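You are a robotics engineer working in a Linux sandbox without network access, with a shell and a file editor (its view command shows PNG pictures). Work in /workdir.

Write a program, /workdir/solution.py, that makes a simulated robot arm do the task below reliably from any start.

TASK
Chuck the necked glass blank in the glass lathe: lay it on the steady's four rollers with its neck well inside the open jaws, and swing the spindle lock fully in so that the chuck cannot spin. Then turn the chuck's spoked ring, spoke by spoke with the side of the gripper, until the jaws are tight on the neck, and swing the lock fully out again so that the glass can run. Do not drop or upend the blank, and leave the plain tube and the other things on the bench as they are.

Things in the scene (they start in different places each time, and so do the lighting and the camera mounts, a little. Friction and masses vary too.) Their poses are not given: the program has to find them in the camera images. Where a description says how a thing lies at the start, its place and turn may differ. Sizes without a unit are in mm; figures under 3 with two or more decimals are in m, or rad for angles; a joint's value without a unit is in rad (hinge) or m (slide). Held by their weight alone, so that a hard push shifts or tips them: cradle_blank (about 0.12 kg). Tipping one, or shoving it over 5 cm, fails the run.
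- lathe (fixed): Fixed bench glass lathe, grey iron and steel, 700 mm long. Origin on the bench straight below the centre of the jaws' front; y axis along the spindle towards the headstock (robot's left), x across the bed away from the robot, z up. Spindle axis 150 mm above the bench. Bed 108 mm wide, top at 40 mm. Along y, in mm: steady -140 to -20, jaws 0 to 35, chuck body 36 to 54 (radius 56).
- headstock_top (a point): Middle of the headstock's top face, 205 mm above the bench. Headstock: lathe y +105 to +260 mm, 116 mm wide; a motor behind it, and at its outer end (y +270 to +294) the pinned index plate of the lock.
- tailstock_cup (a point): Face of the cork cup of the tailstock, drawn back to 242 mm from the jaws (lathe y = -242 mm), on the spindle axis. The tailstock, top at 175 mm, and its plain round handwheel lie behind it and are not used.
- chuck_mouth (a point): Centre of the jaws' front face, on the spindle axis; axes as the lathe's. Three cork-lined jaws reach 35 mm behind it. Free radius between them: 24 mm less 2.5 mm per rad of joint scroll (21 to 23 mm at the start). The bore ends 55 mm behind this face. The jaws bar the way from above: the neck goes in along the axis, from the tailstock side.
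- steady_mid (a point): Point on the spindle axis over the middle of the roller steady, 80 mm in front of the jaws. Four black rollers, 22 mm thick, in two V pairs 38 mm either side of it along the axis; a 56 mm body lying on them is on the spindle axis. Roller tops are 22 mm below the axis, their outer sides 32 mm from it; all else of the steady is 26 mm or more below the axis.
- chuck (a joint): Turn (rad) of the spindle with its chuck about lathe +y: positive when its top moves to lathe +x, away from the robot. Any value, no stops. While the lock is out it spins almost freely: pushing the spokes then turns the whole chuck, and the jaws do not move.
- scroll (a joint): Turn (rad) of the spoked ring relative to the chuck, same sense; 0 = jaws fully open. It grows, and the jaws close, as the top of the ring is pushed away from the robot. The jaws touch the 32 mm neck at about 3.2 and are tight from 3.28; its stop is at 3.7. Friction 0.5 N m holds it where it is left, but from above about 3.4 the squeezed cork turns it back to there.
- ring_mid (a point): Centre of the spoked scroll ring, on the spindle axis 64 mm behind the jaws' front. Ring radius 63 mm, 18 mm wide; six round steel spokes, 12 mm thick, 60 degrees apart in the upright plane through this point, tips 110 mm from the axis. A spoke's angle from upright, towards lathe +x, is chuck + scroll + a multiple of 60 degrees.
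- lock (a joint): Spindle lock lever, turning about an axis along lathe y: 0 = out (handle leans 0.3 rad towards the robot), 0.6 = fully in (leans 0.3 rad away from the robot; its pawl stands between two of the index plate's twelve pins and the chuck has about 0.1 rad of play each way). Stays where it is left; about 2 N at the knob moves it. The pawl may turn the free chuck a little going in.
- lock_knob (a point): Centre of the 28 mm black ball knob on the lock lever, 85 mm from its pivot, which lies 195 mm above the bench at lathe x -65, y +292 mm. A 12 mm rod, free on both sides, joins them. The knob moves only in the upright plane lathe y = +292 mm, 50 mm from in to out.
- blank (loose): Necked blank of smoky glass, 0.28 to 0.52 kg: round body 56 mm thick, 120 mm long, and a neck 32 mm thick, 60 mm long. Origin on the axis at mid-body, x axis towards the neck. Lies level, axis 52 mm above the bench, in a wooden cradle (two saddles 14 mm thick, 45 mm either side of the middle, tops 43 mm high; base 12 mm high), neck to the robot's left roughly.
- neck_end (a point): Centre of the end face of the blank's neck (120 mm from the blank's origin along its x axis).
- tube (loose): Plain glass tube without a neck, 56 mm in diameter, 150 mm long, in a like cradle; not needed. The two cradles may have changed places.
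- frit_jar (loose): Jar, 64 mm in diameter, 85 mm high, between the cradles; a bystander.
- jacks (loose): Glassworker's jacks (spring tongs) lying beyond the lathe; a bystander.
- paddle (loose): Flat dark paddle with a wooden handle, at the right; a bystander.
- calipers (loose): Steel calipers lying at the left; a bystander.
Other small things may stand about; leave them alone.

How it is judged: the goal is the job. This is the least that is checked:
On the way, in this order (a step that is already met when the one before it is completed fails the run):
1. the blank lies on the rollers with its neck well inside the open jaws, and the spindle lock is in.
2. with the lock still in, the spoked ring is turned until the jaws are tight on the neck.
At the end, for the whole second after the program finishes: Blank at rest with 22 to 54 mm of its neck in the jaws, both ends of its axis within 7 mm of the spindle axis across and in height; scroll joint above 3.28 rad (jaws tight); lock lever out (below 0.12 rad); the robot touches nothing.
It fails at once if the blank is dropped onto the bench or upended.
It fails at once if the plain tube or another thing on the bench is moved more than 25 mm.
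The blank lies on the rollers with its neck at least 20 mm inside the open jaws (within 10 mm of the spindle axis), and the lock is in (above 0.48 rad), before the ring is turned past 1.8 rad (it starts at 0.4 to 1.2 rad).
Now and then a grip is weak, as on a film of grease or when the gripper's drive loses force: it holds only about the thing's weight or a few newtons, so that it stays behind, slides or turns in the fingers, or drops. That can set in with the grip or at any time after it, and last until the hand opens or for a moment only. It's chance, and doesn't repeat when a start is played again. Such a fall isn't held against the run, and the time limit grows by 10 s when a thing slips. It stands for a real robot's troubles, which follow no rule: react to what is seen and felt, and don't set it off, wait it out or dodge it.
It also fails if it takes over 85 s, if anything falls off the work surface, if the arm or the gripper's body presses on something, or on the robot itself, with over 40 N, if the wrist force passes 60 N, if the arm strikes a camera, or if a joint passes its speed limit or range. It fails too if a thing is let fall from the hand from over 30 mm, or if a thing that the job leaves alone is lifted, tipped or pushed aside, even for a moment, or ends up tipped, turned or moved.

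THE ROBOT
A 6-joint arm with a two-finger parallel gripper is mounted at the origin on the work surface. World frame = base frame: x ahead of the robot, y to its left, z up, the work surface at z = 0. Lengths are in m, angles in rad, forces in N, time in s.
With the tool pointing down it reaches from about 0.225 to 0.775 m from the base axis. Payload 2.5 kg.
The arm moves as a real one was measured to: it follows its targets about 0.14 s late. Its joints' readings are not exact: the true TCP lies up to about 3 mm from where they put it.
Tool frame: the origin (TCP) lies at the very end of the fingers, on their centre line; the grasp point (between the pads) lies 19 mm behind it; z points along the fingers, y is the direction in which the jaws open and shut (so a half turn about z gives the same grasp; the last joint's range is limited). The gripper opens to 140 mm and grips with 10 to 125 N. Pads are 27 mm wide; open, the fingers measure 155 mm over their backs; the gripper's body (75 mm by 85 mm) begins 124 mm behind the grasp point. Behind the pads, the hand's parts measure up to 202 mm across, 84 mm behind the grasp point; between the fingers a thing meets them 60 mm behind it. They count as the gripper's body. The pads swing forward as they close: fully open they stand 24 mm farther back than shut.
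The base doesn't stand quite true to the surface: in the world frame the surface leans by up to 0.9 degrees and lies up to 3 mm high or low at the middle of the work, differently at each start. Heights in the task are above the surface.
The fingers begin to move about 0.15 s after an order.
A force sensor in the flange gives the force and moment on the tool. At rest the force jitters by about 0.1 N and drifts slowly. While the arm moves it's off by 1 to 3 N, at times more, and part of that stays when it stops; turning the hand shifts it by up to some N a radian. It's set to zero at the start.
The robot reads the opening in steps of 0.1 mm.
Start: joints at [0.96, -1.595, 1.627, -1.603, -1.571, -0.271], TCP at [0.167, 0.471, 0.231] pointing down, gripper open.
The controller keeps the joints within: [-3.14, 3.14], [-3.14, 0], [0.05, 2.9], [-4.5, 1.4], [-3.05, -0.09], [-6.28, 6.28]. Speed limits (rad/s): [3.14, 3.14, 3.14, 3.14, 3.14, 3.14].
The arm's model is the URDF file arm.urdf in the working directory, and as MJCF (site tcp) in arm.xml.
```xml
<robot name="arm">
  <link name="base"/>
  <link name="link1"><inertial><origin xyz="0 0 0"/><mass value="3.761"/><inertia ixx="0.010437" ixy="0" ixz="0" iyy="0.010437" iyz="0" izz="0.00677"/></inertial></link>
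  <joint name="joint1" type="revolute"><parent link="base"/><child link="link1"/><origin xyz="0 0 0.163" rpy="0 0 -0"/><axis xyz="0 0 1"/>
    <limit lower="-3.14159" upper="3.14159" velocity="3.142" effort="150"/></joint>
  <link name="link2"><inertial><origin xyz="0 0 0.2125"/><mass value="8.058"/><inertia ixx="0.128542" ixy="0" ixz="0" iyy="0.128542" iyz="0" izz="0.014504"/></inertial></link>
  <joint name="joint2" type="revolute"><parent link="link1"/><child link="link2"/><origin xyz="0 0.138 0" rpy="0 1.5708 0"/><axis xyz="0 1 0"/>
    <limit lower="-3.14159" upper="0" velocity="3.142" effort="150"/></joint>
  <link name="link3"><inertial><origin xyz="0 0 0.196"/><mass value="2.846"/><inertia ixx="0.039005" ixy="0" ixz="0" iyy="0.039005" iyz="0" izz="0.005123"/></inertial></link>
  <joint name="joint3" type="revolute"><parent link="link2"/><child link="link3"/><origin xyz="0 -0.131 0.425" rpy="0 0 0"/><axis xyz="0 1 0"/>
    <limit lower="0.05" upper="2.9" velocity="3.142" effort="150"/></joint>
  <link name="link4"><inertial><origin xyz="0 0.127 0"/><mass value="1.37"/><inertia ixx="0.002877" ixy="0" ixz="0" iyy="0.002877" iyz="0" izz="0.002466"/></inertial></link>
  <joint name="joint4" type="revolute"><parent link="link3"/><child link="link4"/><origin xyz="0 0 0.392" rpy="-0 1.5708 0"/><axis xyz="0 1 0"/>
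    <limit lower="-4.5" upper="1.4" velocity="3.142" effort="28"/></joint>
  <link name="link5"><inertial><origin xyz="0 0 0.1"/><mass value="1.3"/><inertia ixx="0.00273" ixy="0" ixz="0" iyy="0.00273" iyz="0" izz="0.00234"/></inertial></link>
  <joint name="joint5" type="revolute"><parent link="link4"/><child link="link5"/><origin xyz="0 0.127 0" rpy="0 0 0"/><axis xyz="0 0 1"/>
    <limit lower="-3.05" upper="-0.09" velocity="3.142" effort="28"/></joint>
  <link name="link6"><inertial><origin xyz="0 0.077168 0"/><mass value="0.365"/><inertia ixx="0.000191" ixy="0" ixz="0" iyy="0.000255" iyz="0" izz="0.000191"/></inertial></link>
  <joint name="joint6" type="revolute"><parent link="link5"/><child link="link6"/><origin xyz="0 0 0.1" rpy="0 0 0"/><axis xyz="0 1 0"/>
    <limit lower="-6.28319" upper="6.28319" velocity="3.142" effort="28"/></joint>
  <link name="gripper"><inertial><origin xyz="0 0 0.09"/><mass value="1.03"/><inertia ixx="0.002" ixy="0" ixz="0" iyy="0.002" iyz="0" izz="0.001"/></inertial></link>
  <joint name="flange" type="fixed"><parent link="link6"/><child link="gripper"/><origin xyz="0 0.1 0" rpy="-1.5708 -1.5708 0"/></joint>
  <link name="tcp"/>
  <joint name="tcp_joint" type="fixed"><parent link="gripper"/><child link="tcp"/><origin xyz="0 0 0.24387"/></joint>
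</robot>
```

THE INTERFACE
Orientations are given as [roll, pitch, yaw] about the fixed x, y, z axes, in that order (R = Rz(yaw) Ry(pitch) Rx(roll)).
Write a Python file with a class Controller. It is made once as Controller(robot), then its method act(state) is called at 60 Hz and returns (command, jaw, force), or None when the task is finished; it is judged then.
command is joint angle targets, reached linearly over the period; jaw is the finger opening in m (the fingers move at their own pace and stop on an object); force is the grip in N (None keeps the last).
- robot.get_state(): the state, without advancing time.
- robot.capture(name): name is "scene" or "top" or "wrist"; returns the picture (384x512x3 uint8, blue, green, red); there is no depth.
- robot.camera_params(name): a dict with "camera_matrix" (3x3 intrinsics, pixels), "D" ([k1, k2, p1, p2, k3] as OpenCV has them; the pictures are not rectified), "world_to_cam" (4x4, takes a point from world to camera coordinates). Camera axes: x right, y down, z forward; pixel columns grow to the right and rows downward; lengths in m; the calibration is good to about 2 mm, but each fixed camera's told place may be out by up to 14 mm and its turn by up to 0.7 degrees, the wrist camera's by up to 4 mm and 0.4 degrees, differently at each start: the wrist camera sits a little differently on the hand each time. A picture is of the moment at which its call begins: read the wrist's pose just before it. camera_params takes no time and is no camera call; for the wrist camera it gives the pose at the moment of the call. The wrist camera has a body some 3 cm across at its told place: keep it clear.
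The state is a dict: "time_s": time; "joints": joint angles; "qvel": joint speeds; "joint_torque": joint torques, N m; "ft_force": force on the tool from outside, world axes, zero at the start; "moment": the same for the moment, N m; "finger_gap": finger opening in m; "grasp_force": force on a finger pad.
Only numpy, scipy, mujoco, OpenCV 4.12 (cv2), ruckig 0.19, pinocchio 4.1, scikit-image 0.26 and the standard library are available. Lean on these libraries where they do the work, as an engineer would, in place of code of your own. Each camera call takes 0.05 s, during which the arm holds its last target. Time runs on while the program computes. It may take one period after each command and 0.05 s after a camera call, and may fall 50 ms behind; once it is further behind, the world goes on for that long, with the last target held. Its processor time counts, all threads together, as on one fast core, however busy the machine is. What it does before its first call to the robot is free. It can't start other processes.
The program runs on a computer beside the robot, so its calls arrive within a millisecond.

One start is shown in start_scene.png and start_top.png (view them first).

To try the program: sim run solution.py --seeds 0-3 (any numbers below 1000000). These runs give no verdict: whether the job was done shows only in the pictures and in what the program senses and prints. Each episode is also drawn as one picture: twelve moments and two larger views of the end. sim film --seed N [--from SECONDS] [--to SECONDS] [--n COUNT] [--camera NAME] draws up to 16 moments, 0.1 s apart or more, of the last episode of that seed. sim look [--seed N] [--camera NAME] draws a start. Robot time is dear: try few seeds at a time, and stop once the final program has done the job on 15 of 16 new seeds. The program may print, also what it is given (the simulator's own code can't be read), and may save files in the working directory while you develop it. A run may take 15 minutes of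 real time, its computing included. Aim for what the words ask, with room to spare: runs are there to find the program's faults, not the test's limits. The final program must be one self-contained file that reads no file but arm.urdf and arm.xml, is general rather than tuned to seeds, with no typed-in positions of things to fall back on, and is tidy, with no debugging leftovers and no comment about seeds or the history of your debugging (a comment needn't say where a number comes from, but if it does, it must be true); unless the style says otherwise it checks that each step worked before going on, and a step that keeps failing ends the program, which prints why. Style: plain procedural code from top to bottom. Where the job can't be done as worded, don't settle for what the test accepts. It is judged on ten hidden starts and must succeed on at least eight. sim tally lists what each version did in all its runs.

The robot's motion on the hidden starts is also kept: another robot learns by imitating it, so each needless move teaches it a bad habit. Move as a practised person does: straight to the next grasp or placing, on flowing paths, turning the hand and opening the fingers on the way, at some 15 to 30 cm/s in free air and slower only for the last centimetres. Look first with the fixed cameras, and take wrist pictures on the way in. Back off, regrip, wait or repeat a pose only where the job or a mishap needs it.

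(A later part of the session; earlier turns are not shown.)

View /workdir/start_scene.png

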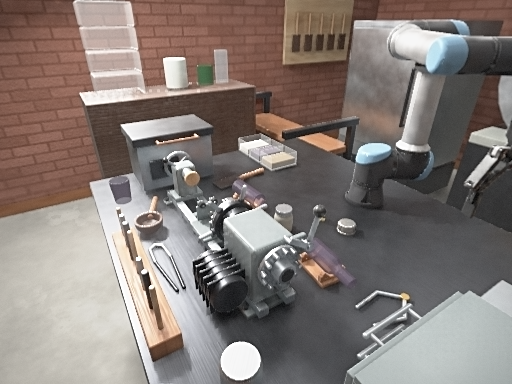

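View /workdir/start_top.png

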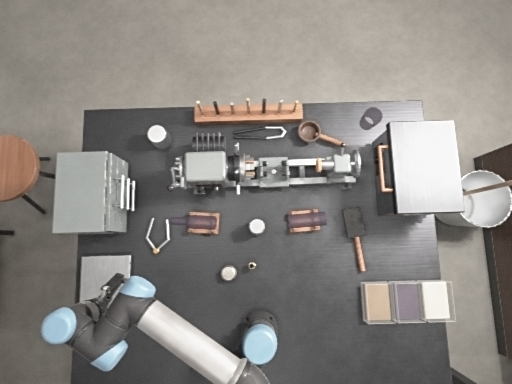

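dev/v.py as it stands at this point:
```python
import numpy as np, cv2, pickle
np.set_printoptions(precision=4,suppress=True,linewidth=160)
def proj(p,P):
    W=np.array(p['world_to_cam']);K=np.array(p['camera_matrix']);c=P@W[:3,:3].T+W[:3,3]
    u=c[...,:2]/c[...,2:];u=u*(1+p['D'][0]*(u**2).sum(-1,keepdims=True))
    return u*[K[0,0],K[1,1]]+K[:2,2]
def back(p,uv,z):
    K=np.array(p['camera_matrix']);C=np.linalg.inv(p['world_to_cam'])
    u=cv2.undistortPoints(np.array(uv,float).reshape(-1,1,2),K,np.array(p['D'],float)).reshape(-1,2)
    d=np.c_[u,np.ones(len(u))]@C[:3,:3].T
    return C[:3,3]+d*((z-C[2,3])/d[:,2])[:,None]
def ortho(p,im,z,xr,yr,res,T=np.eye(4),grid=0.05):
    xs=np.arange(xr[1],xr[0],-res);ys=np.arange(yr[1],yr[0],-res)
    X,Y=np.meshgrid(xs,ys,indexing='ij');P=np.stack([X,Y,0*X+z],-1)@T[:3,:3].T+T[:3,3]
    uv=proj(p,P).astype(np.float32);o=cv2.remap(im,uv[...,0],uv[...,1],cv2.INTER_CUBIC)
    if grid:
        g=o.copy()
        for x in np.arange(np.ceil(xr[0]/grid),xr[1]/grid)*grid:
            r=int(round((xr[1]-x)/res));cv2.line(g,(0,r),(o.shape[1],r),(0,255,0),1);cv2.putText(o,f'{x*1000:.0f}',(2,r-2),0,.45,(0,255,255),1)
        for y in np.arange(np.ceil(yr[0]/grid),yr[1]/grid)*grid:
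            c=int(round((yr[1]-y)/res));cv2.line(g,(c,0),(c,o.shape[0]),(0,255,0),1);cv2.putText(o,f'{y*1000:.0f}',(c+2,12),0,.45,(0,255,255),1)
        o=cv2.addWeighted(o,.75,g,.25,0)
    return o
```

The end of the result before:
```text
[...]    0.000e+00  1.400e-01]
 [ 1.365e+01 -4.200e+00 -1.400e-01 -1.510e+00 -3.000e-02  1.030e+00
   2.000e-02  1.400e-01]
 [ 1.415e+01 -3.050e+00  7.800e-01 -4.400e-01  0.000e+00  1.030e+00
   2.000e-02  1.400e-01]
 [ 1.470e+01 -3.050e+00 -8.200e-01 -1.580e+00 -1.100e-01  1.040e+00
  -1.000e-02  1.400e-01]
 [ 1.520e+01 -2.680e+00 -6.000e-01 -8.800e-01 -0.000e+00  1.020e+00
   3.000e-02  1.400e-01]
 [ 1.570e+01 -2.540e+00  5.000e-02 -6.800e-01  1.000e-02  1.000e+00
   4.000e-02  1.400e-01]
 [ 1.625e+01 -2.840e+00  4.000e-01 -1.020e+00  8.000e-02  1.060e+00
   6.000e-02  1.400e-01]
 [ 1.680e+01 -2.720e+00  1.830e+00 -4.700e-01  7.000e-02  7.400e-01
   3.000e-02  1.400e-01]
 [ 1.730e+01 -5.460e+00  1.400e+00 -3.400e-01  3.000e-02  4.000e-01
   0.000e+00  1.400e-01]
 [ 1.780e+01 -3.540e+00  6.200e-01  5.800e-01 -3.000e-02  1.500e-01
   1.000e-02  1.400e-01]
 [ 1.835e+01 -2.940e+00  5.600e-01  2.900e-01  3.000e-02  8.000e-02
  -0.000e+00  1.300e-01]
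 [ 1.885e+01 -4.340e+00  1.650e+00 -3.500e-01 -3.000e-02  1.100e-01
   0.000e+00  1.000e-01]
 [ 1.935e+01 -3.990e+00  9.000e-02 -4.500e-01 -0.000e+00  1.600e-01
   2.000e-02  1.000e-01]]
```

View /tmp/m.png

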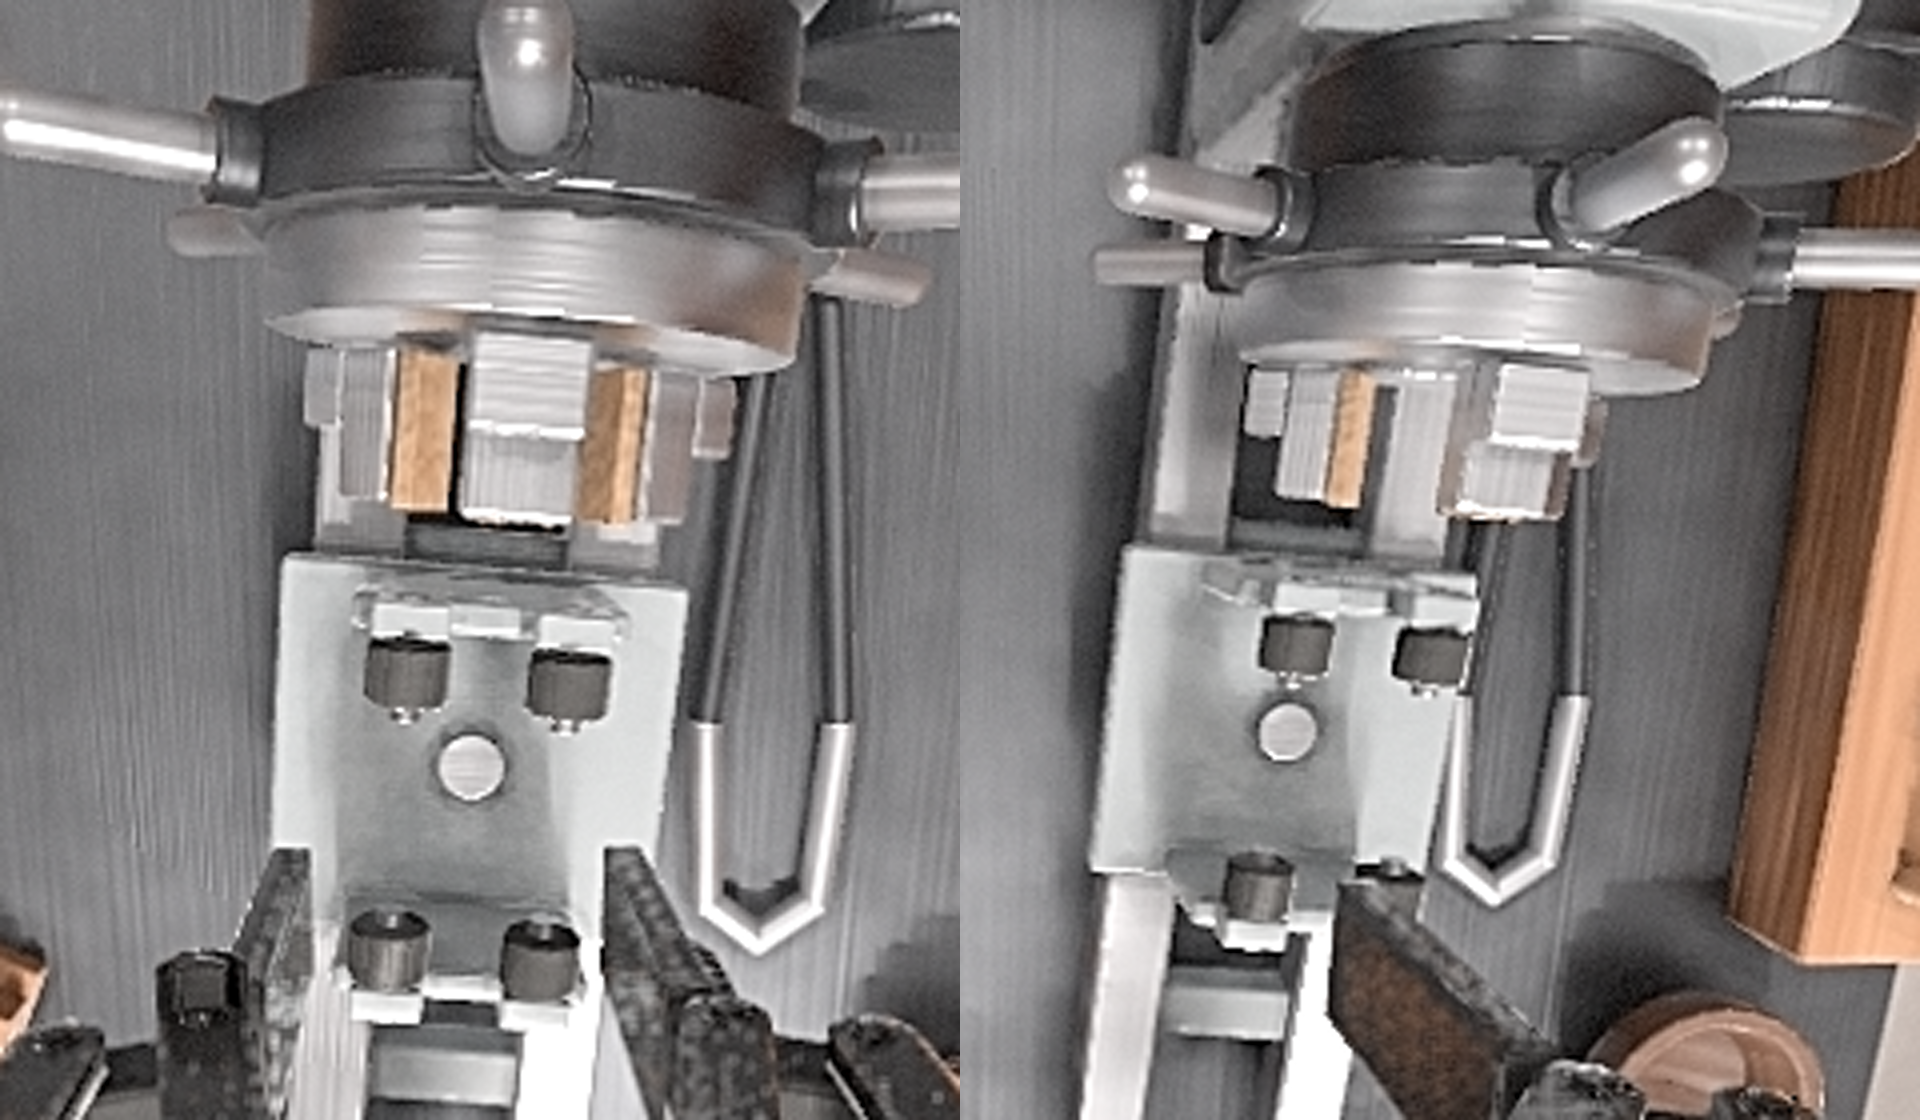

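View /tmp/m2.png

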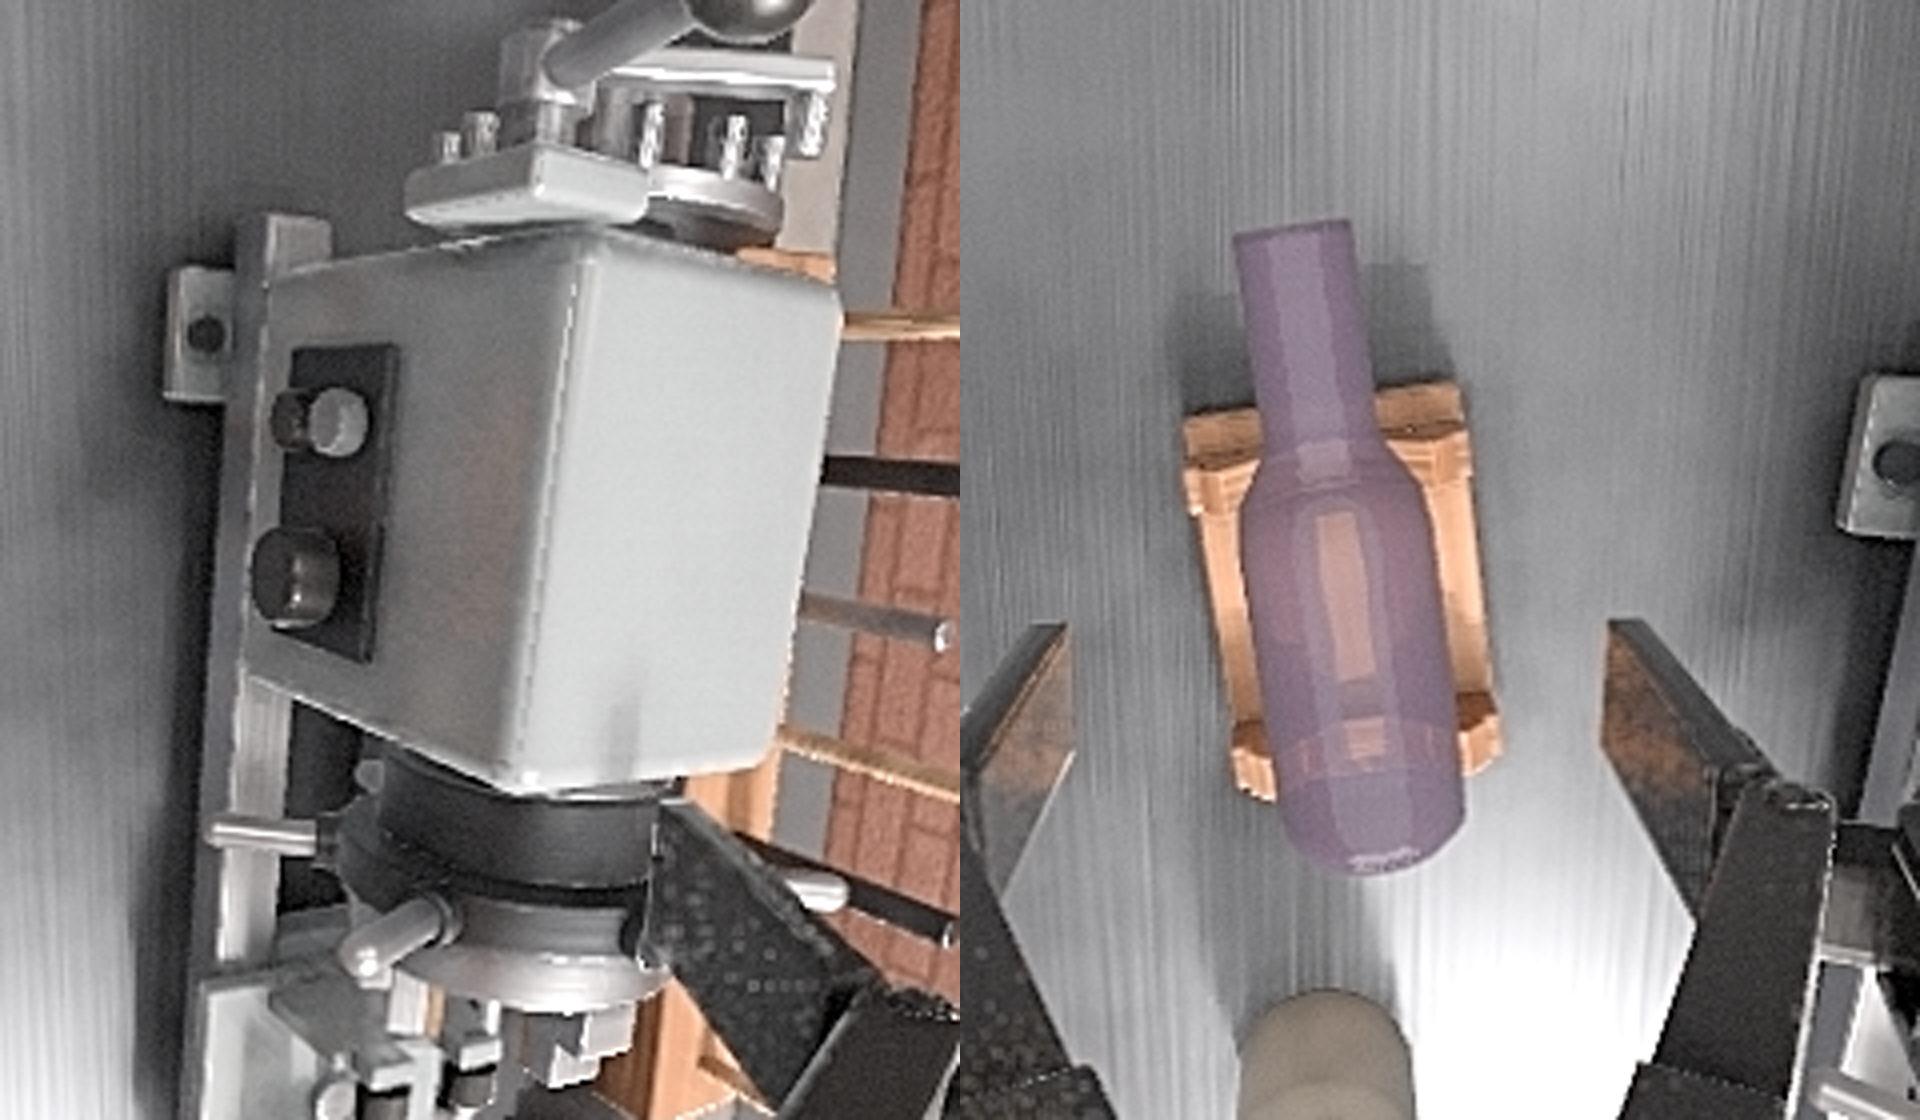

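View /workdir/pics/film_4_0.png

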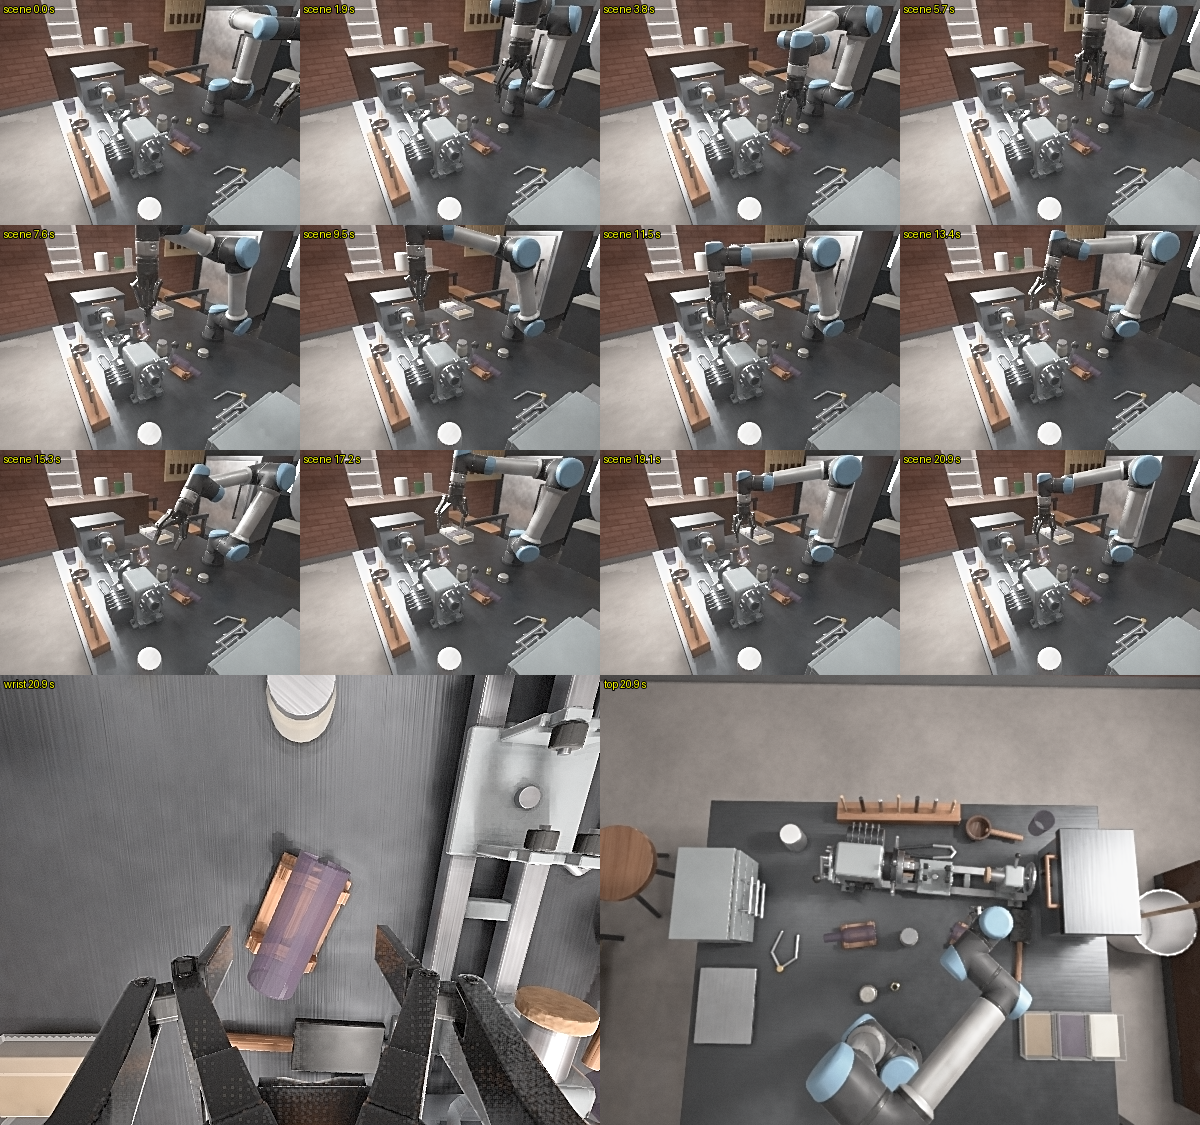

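```bash
cd /workdir; cat > dev/tri.py <<'E'
import sys;sys.path.insert(0,'dev')
from v import *
from scipy.optimize import least_squares
P,L=pickle.load(open('data/survey_6331.pkl','rb'));V=P[2:]
def tri(obs):
    r=least_squares(lambda X:np.concatenate([proj(V[k][1],X)-uv for k,uv in obs]),[.6,0,.1]);return r.x,np.abs(r.fun).max()
a=lambda X,Y:(9,np.array([(X+.5)/4-.5+150,(Y+.5)/4-.5]))
b=lambda X,Y:(10,np.array([(X-960+.5)/4-.5+270,(Y+.5)/4-.5]))
pts=dict(r1=[a(407,672),b(1296,647)],r2=[a(569,686),b(1432,657)],r3=[a(390,955),b(1257,888)],bolt=[a(472,768),b(1287,731)],c=[a(286,555),b(1124,546)])
X={k:tri(v) for k,v in pts.items()};print(X)
r1,r2,r3=[X[k][0] for k in('r1','r2','r3')]
y=(r1-r3);print(np.linalg.norm(y),np.linalg.norm(r2-r1));y[2]=0;y/=np.linalg.norm(y);z=np.array([0,0,1.]);x=np.cross(y,z)
T=np.eye(4);T[:3,:3]=np.c_[x,y,z];T[:3,3]=(r2+r3)/2+.08*y-.117*z;print(T)
for k in X:print(k,(np.linalg.inv(T)@np.r_[X[k][0],1])[:3])
np.save('/tmp/T.npy',T)
o=[ortho(V[k][1],V[k][2],zz,(-.1,.1),(-.42,.32),.0004,T,.02) for k,zz in((10,.04),(11,.04),(14,.04))]
cv2.imwrite('/tmp/m.png',np.vstack(o))
o=[ortho(V[k][1],V[k][2],zz,(-.12,.1),(0,.34),.0004,T,.02) for k,zz in((7,.205),(13,.205),(4,.205),(13,.04),(12,.04),(2,.04))]
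cv2.imwrite('/tmp/m2.png',np.hstack([np.vstack(o[:3]),np.vstack(o[3:])]))
E
python3 dev/tri.py
```

View /tmp/m.png

View /tmp/m2.png

```text
{'r1': (array([ 0.6298, -0.0787,  0.1206]), np.float64(0.4068638421671835)), 'r2': (array([ 0.6712, -0.082 ,  0.1208]), np.float64(0.04100437159672765)), 'r3': (array([ 0.6243, -0.1566,  0.1175]), np.float64(0.47380896735793954)), 'bolt': (array([ 0.648 , -0.1184,  0.0601]), np.float64(0.3174740302937664)), 'c': (array([ 0.59  , -0.0543,  0.0447]), np.float64(0.17543560259812807))}
0.07820732996401343 0.041502967058191086
[[ 0.9975  0.07    0.      0.6534]
 [-0.07    0.9975  0.     -0.0395]
 [ 0.      0.      1.      0.0022]
 [ 0.      0.      0.      1.    ]]
r1 [-0.0208 -0.0407  0.1184]
r2 [ 0.0208 -0.0411  0.1186]
r3 [-0.0208 -0.1189  0.1154]
bolt [ 0.0002 -0.0791  0.0579]
c [-0.0622 -0.0192  0.0425]
```

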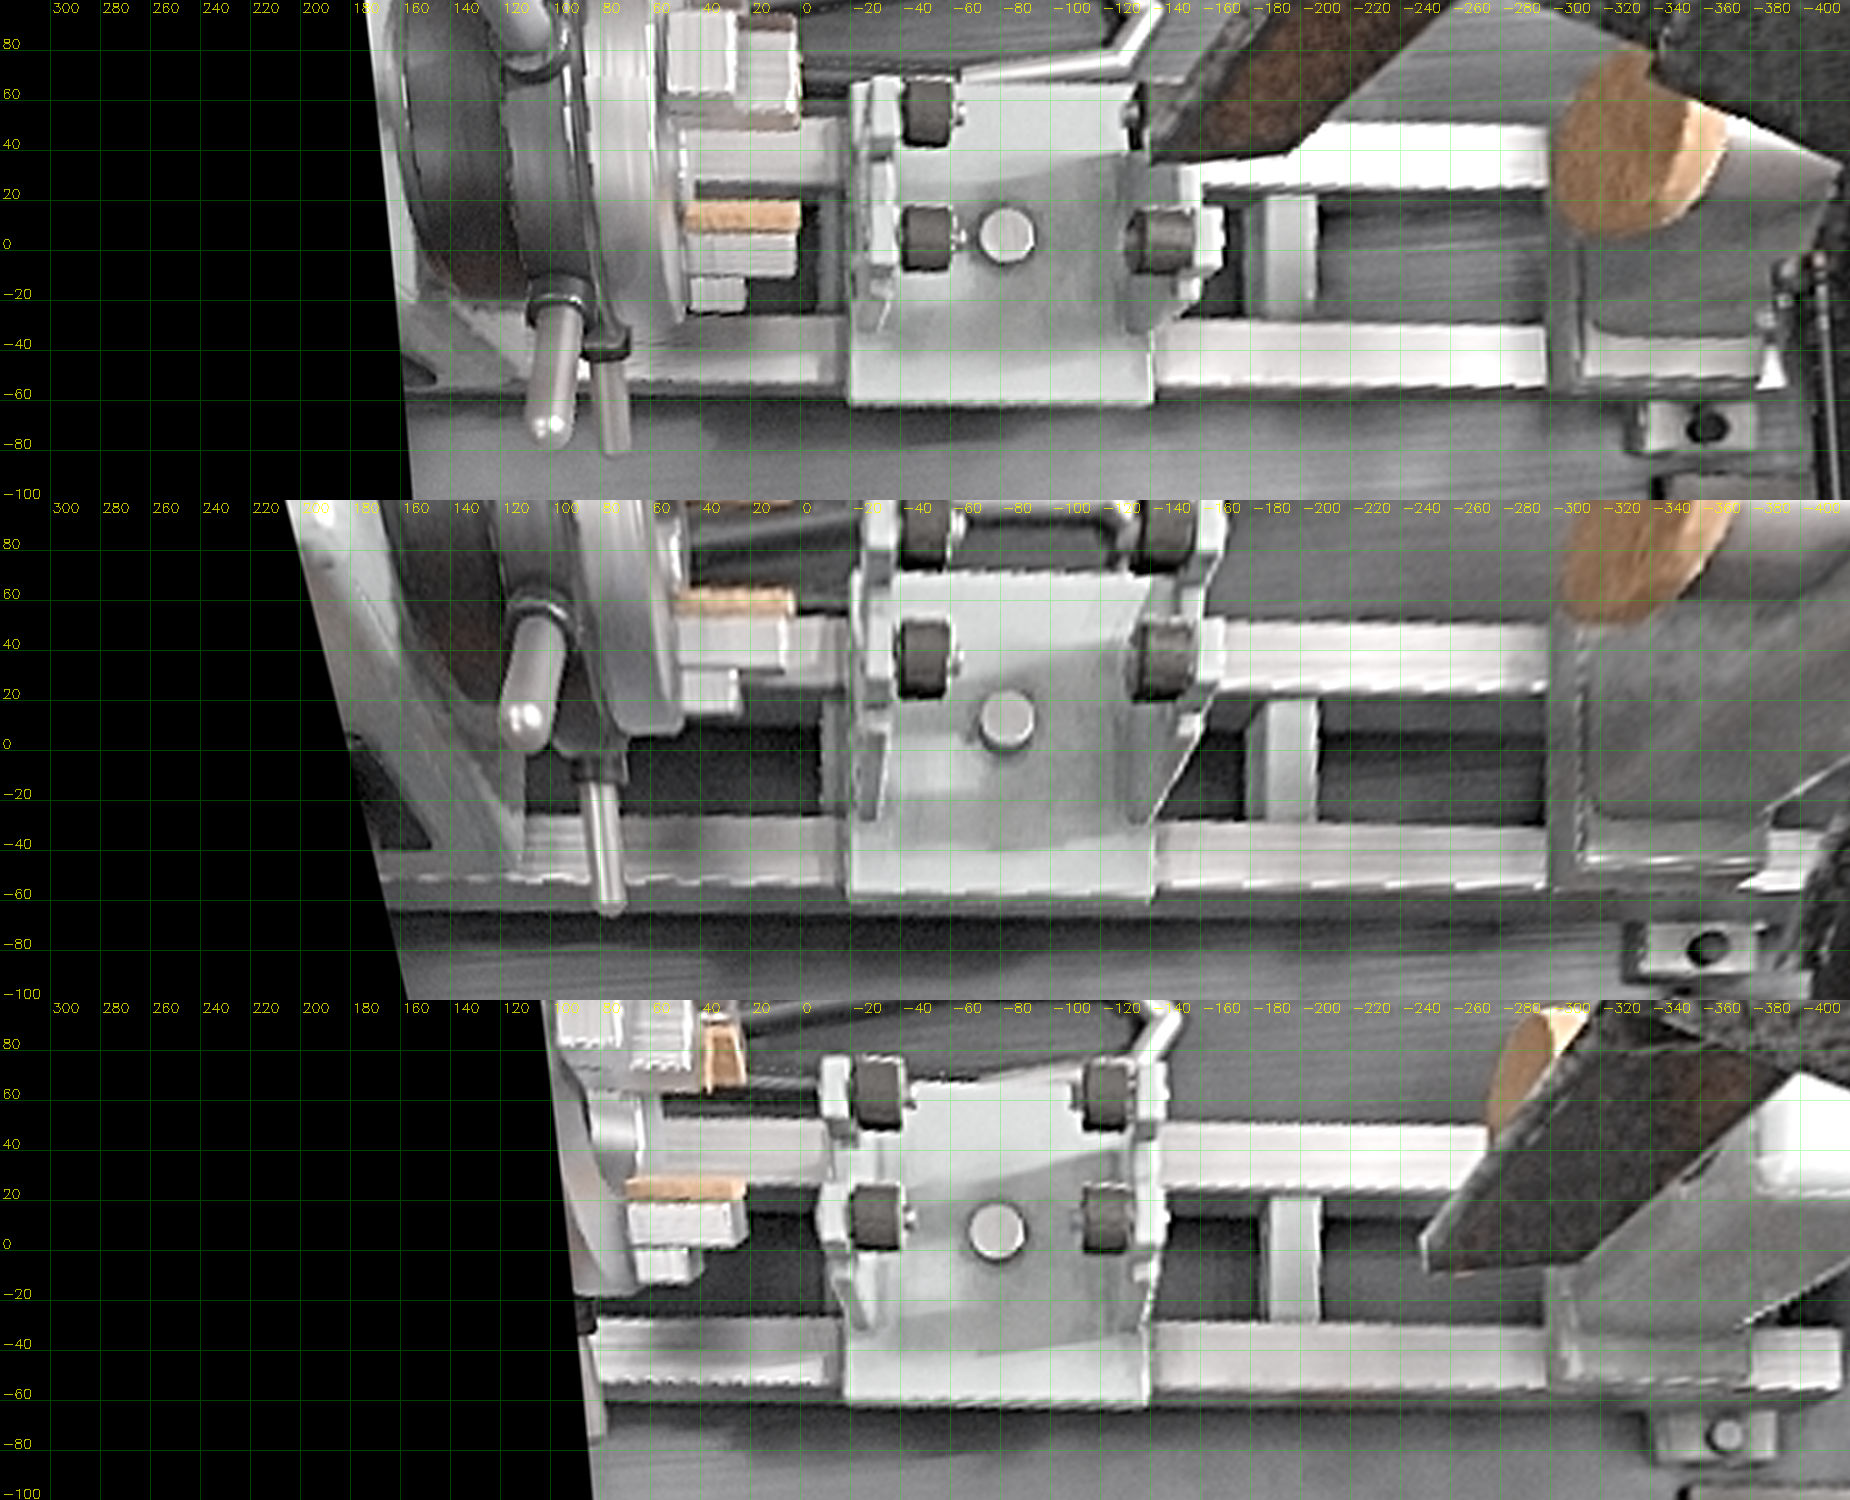

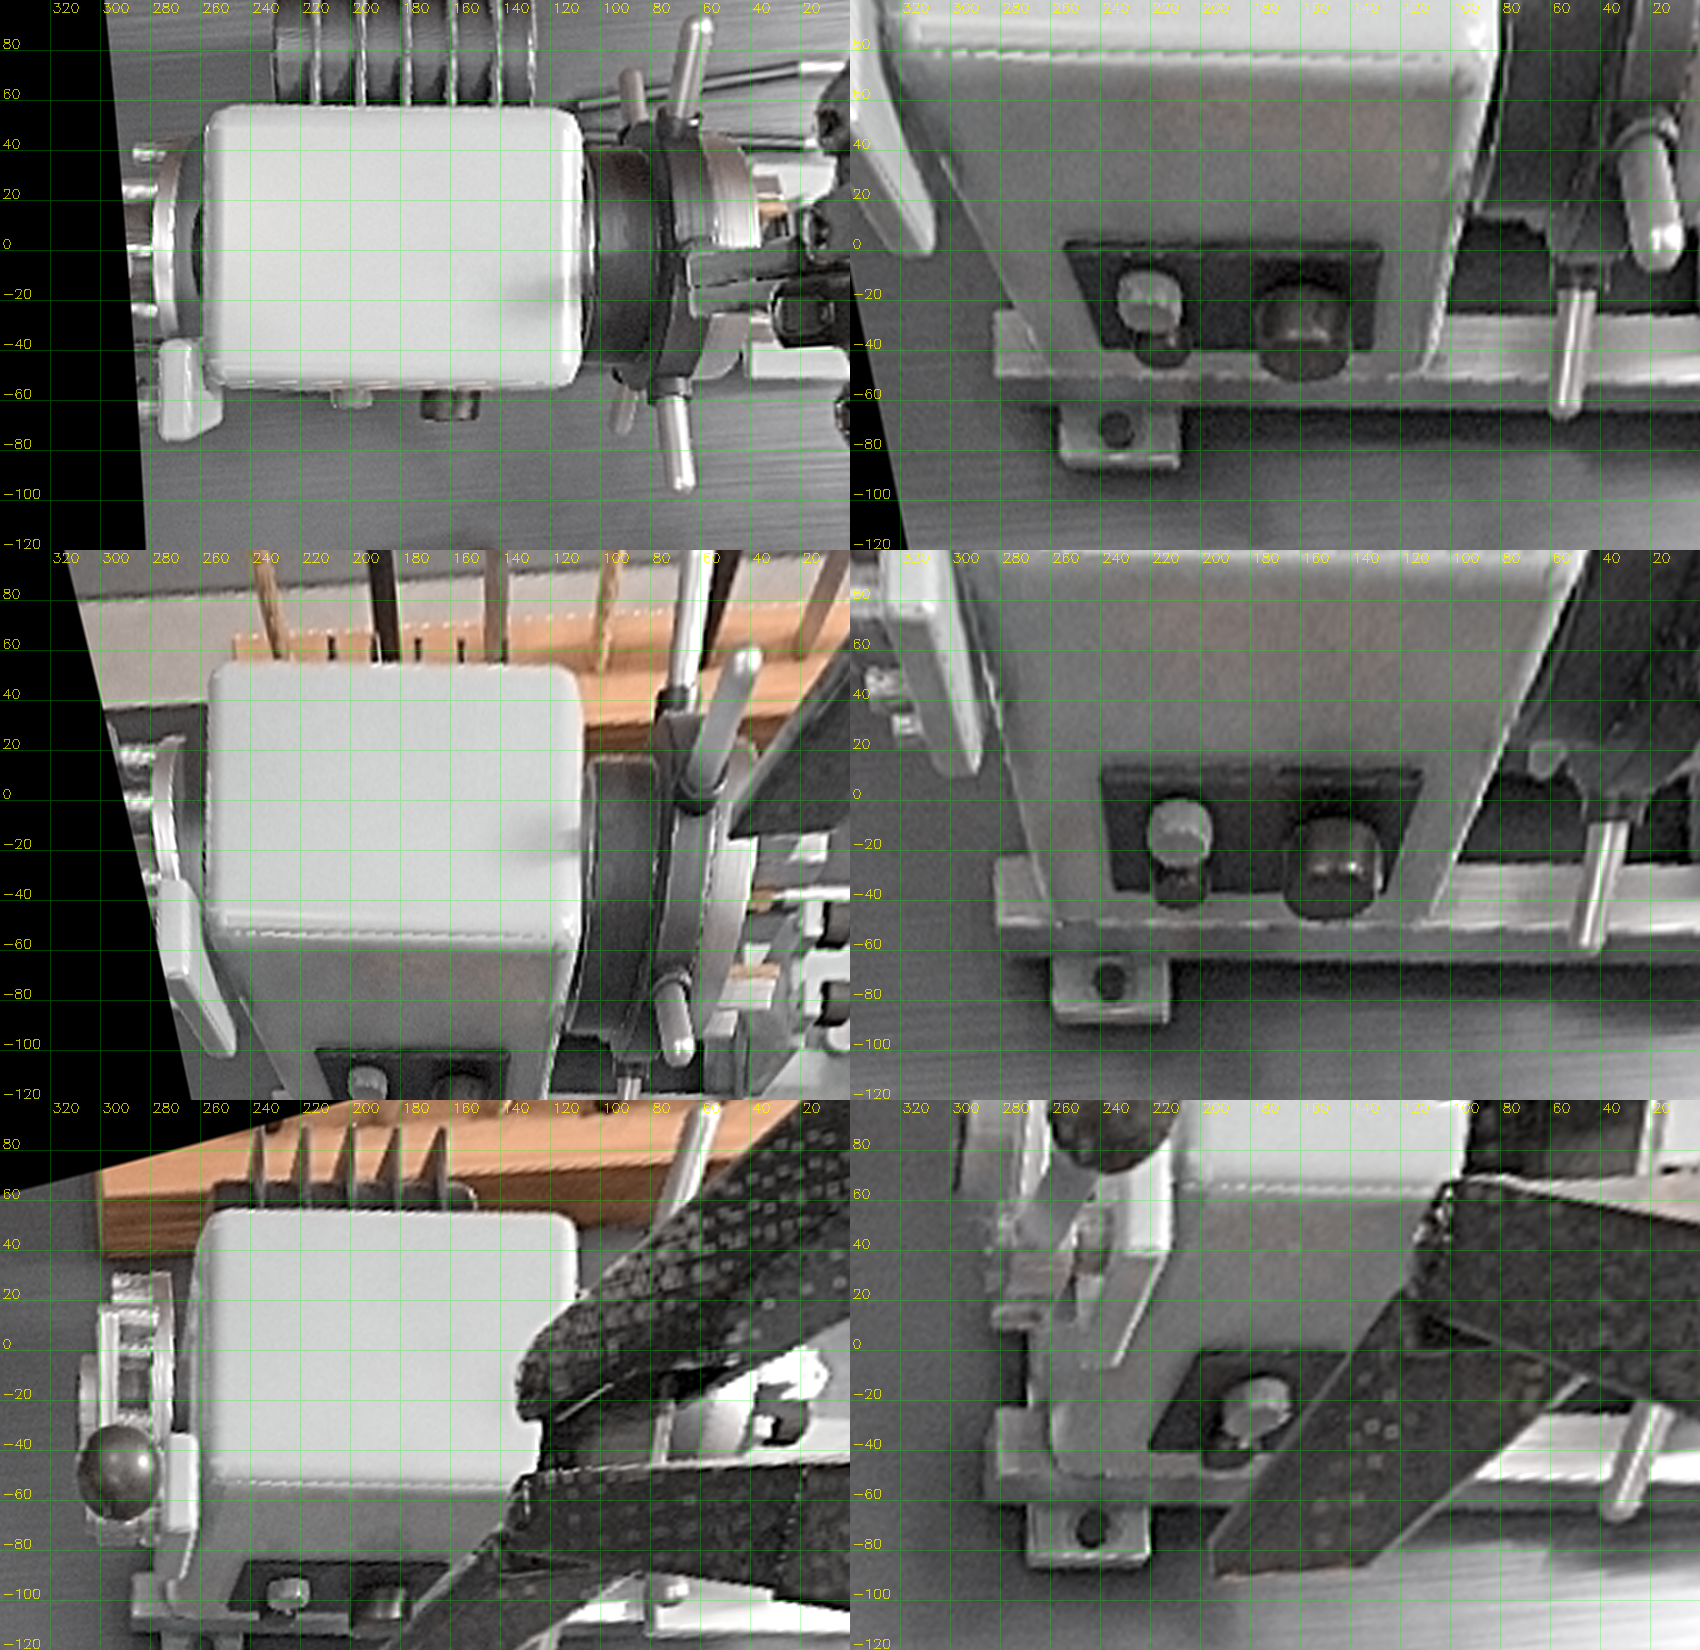

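```bash
cd /workdir; cat > dev/b.py <<'E'
import sys;sys.path.insert(0,'dev')
from v import *
P,L=pickle.load(open('data/survey_6331.pkl','rb'));V=P[2:]
e=back(V[3][1],[((1293-960)/4+170,226/4+60),((1375-960)/4+170,850/4+60)],.054)
y=e[0]-e[1];y/=np.linalg.norm(y);z=np.array([0,0,1.]);T=np.eye(4);T[:3,:3]=np.c_[np.cross(y,z),y,z];T[:3,3]=e[0]-.12*y;print(T)
o=[]
for k in(3,12,13):
    im=V[k][2];f=im.astype(float);p=np.clip((f[...,0]-f[...,1]+.7*(f[...,2]-f[...,1]))*3+50,0,255).astype('u1')
    o.append(np.hstack([ortho(V[k][1],i,0,(-.05,.05),(-.08,.14),.00025,T,.01) for i in(im,cv2.merge([p]*3))]))
cv2.imwrite('/tmp/m.png',np.vstack(o))
o=[]
for i in range(1,9):
    f=cv2.imread(f'pics/look_{i}.png').astype(float);o.append(np.clip((f[...,0]-f[...,1]+.7*(f[...,2]-f[...,1]))*4+50,0,255).astype('u1'))
f=P[1][2].astype(float);o.append(np.clip((f[...,0]-f[...,1]+.7*(f[...,2]-f[...,1]))*4+50,0,255).astype('u1'))
cv2.imwrite('/tmp/m2.png',np.vstack([np.hstack(o[i:i+3]) for i in (0,3,6)]))
E
python3 dev/b.py
```

View /tmp/m.png

View /tmp/m2.png

```text
[[ 0.9918 -0.1279  0.      0.4367]
 [ 0.1279  0.9918  0.      0.1535]
 [-0.      0.      1.      0.054 ]
 [ 0.      0.      0.      1.    ]]
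```

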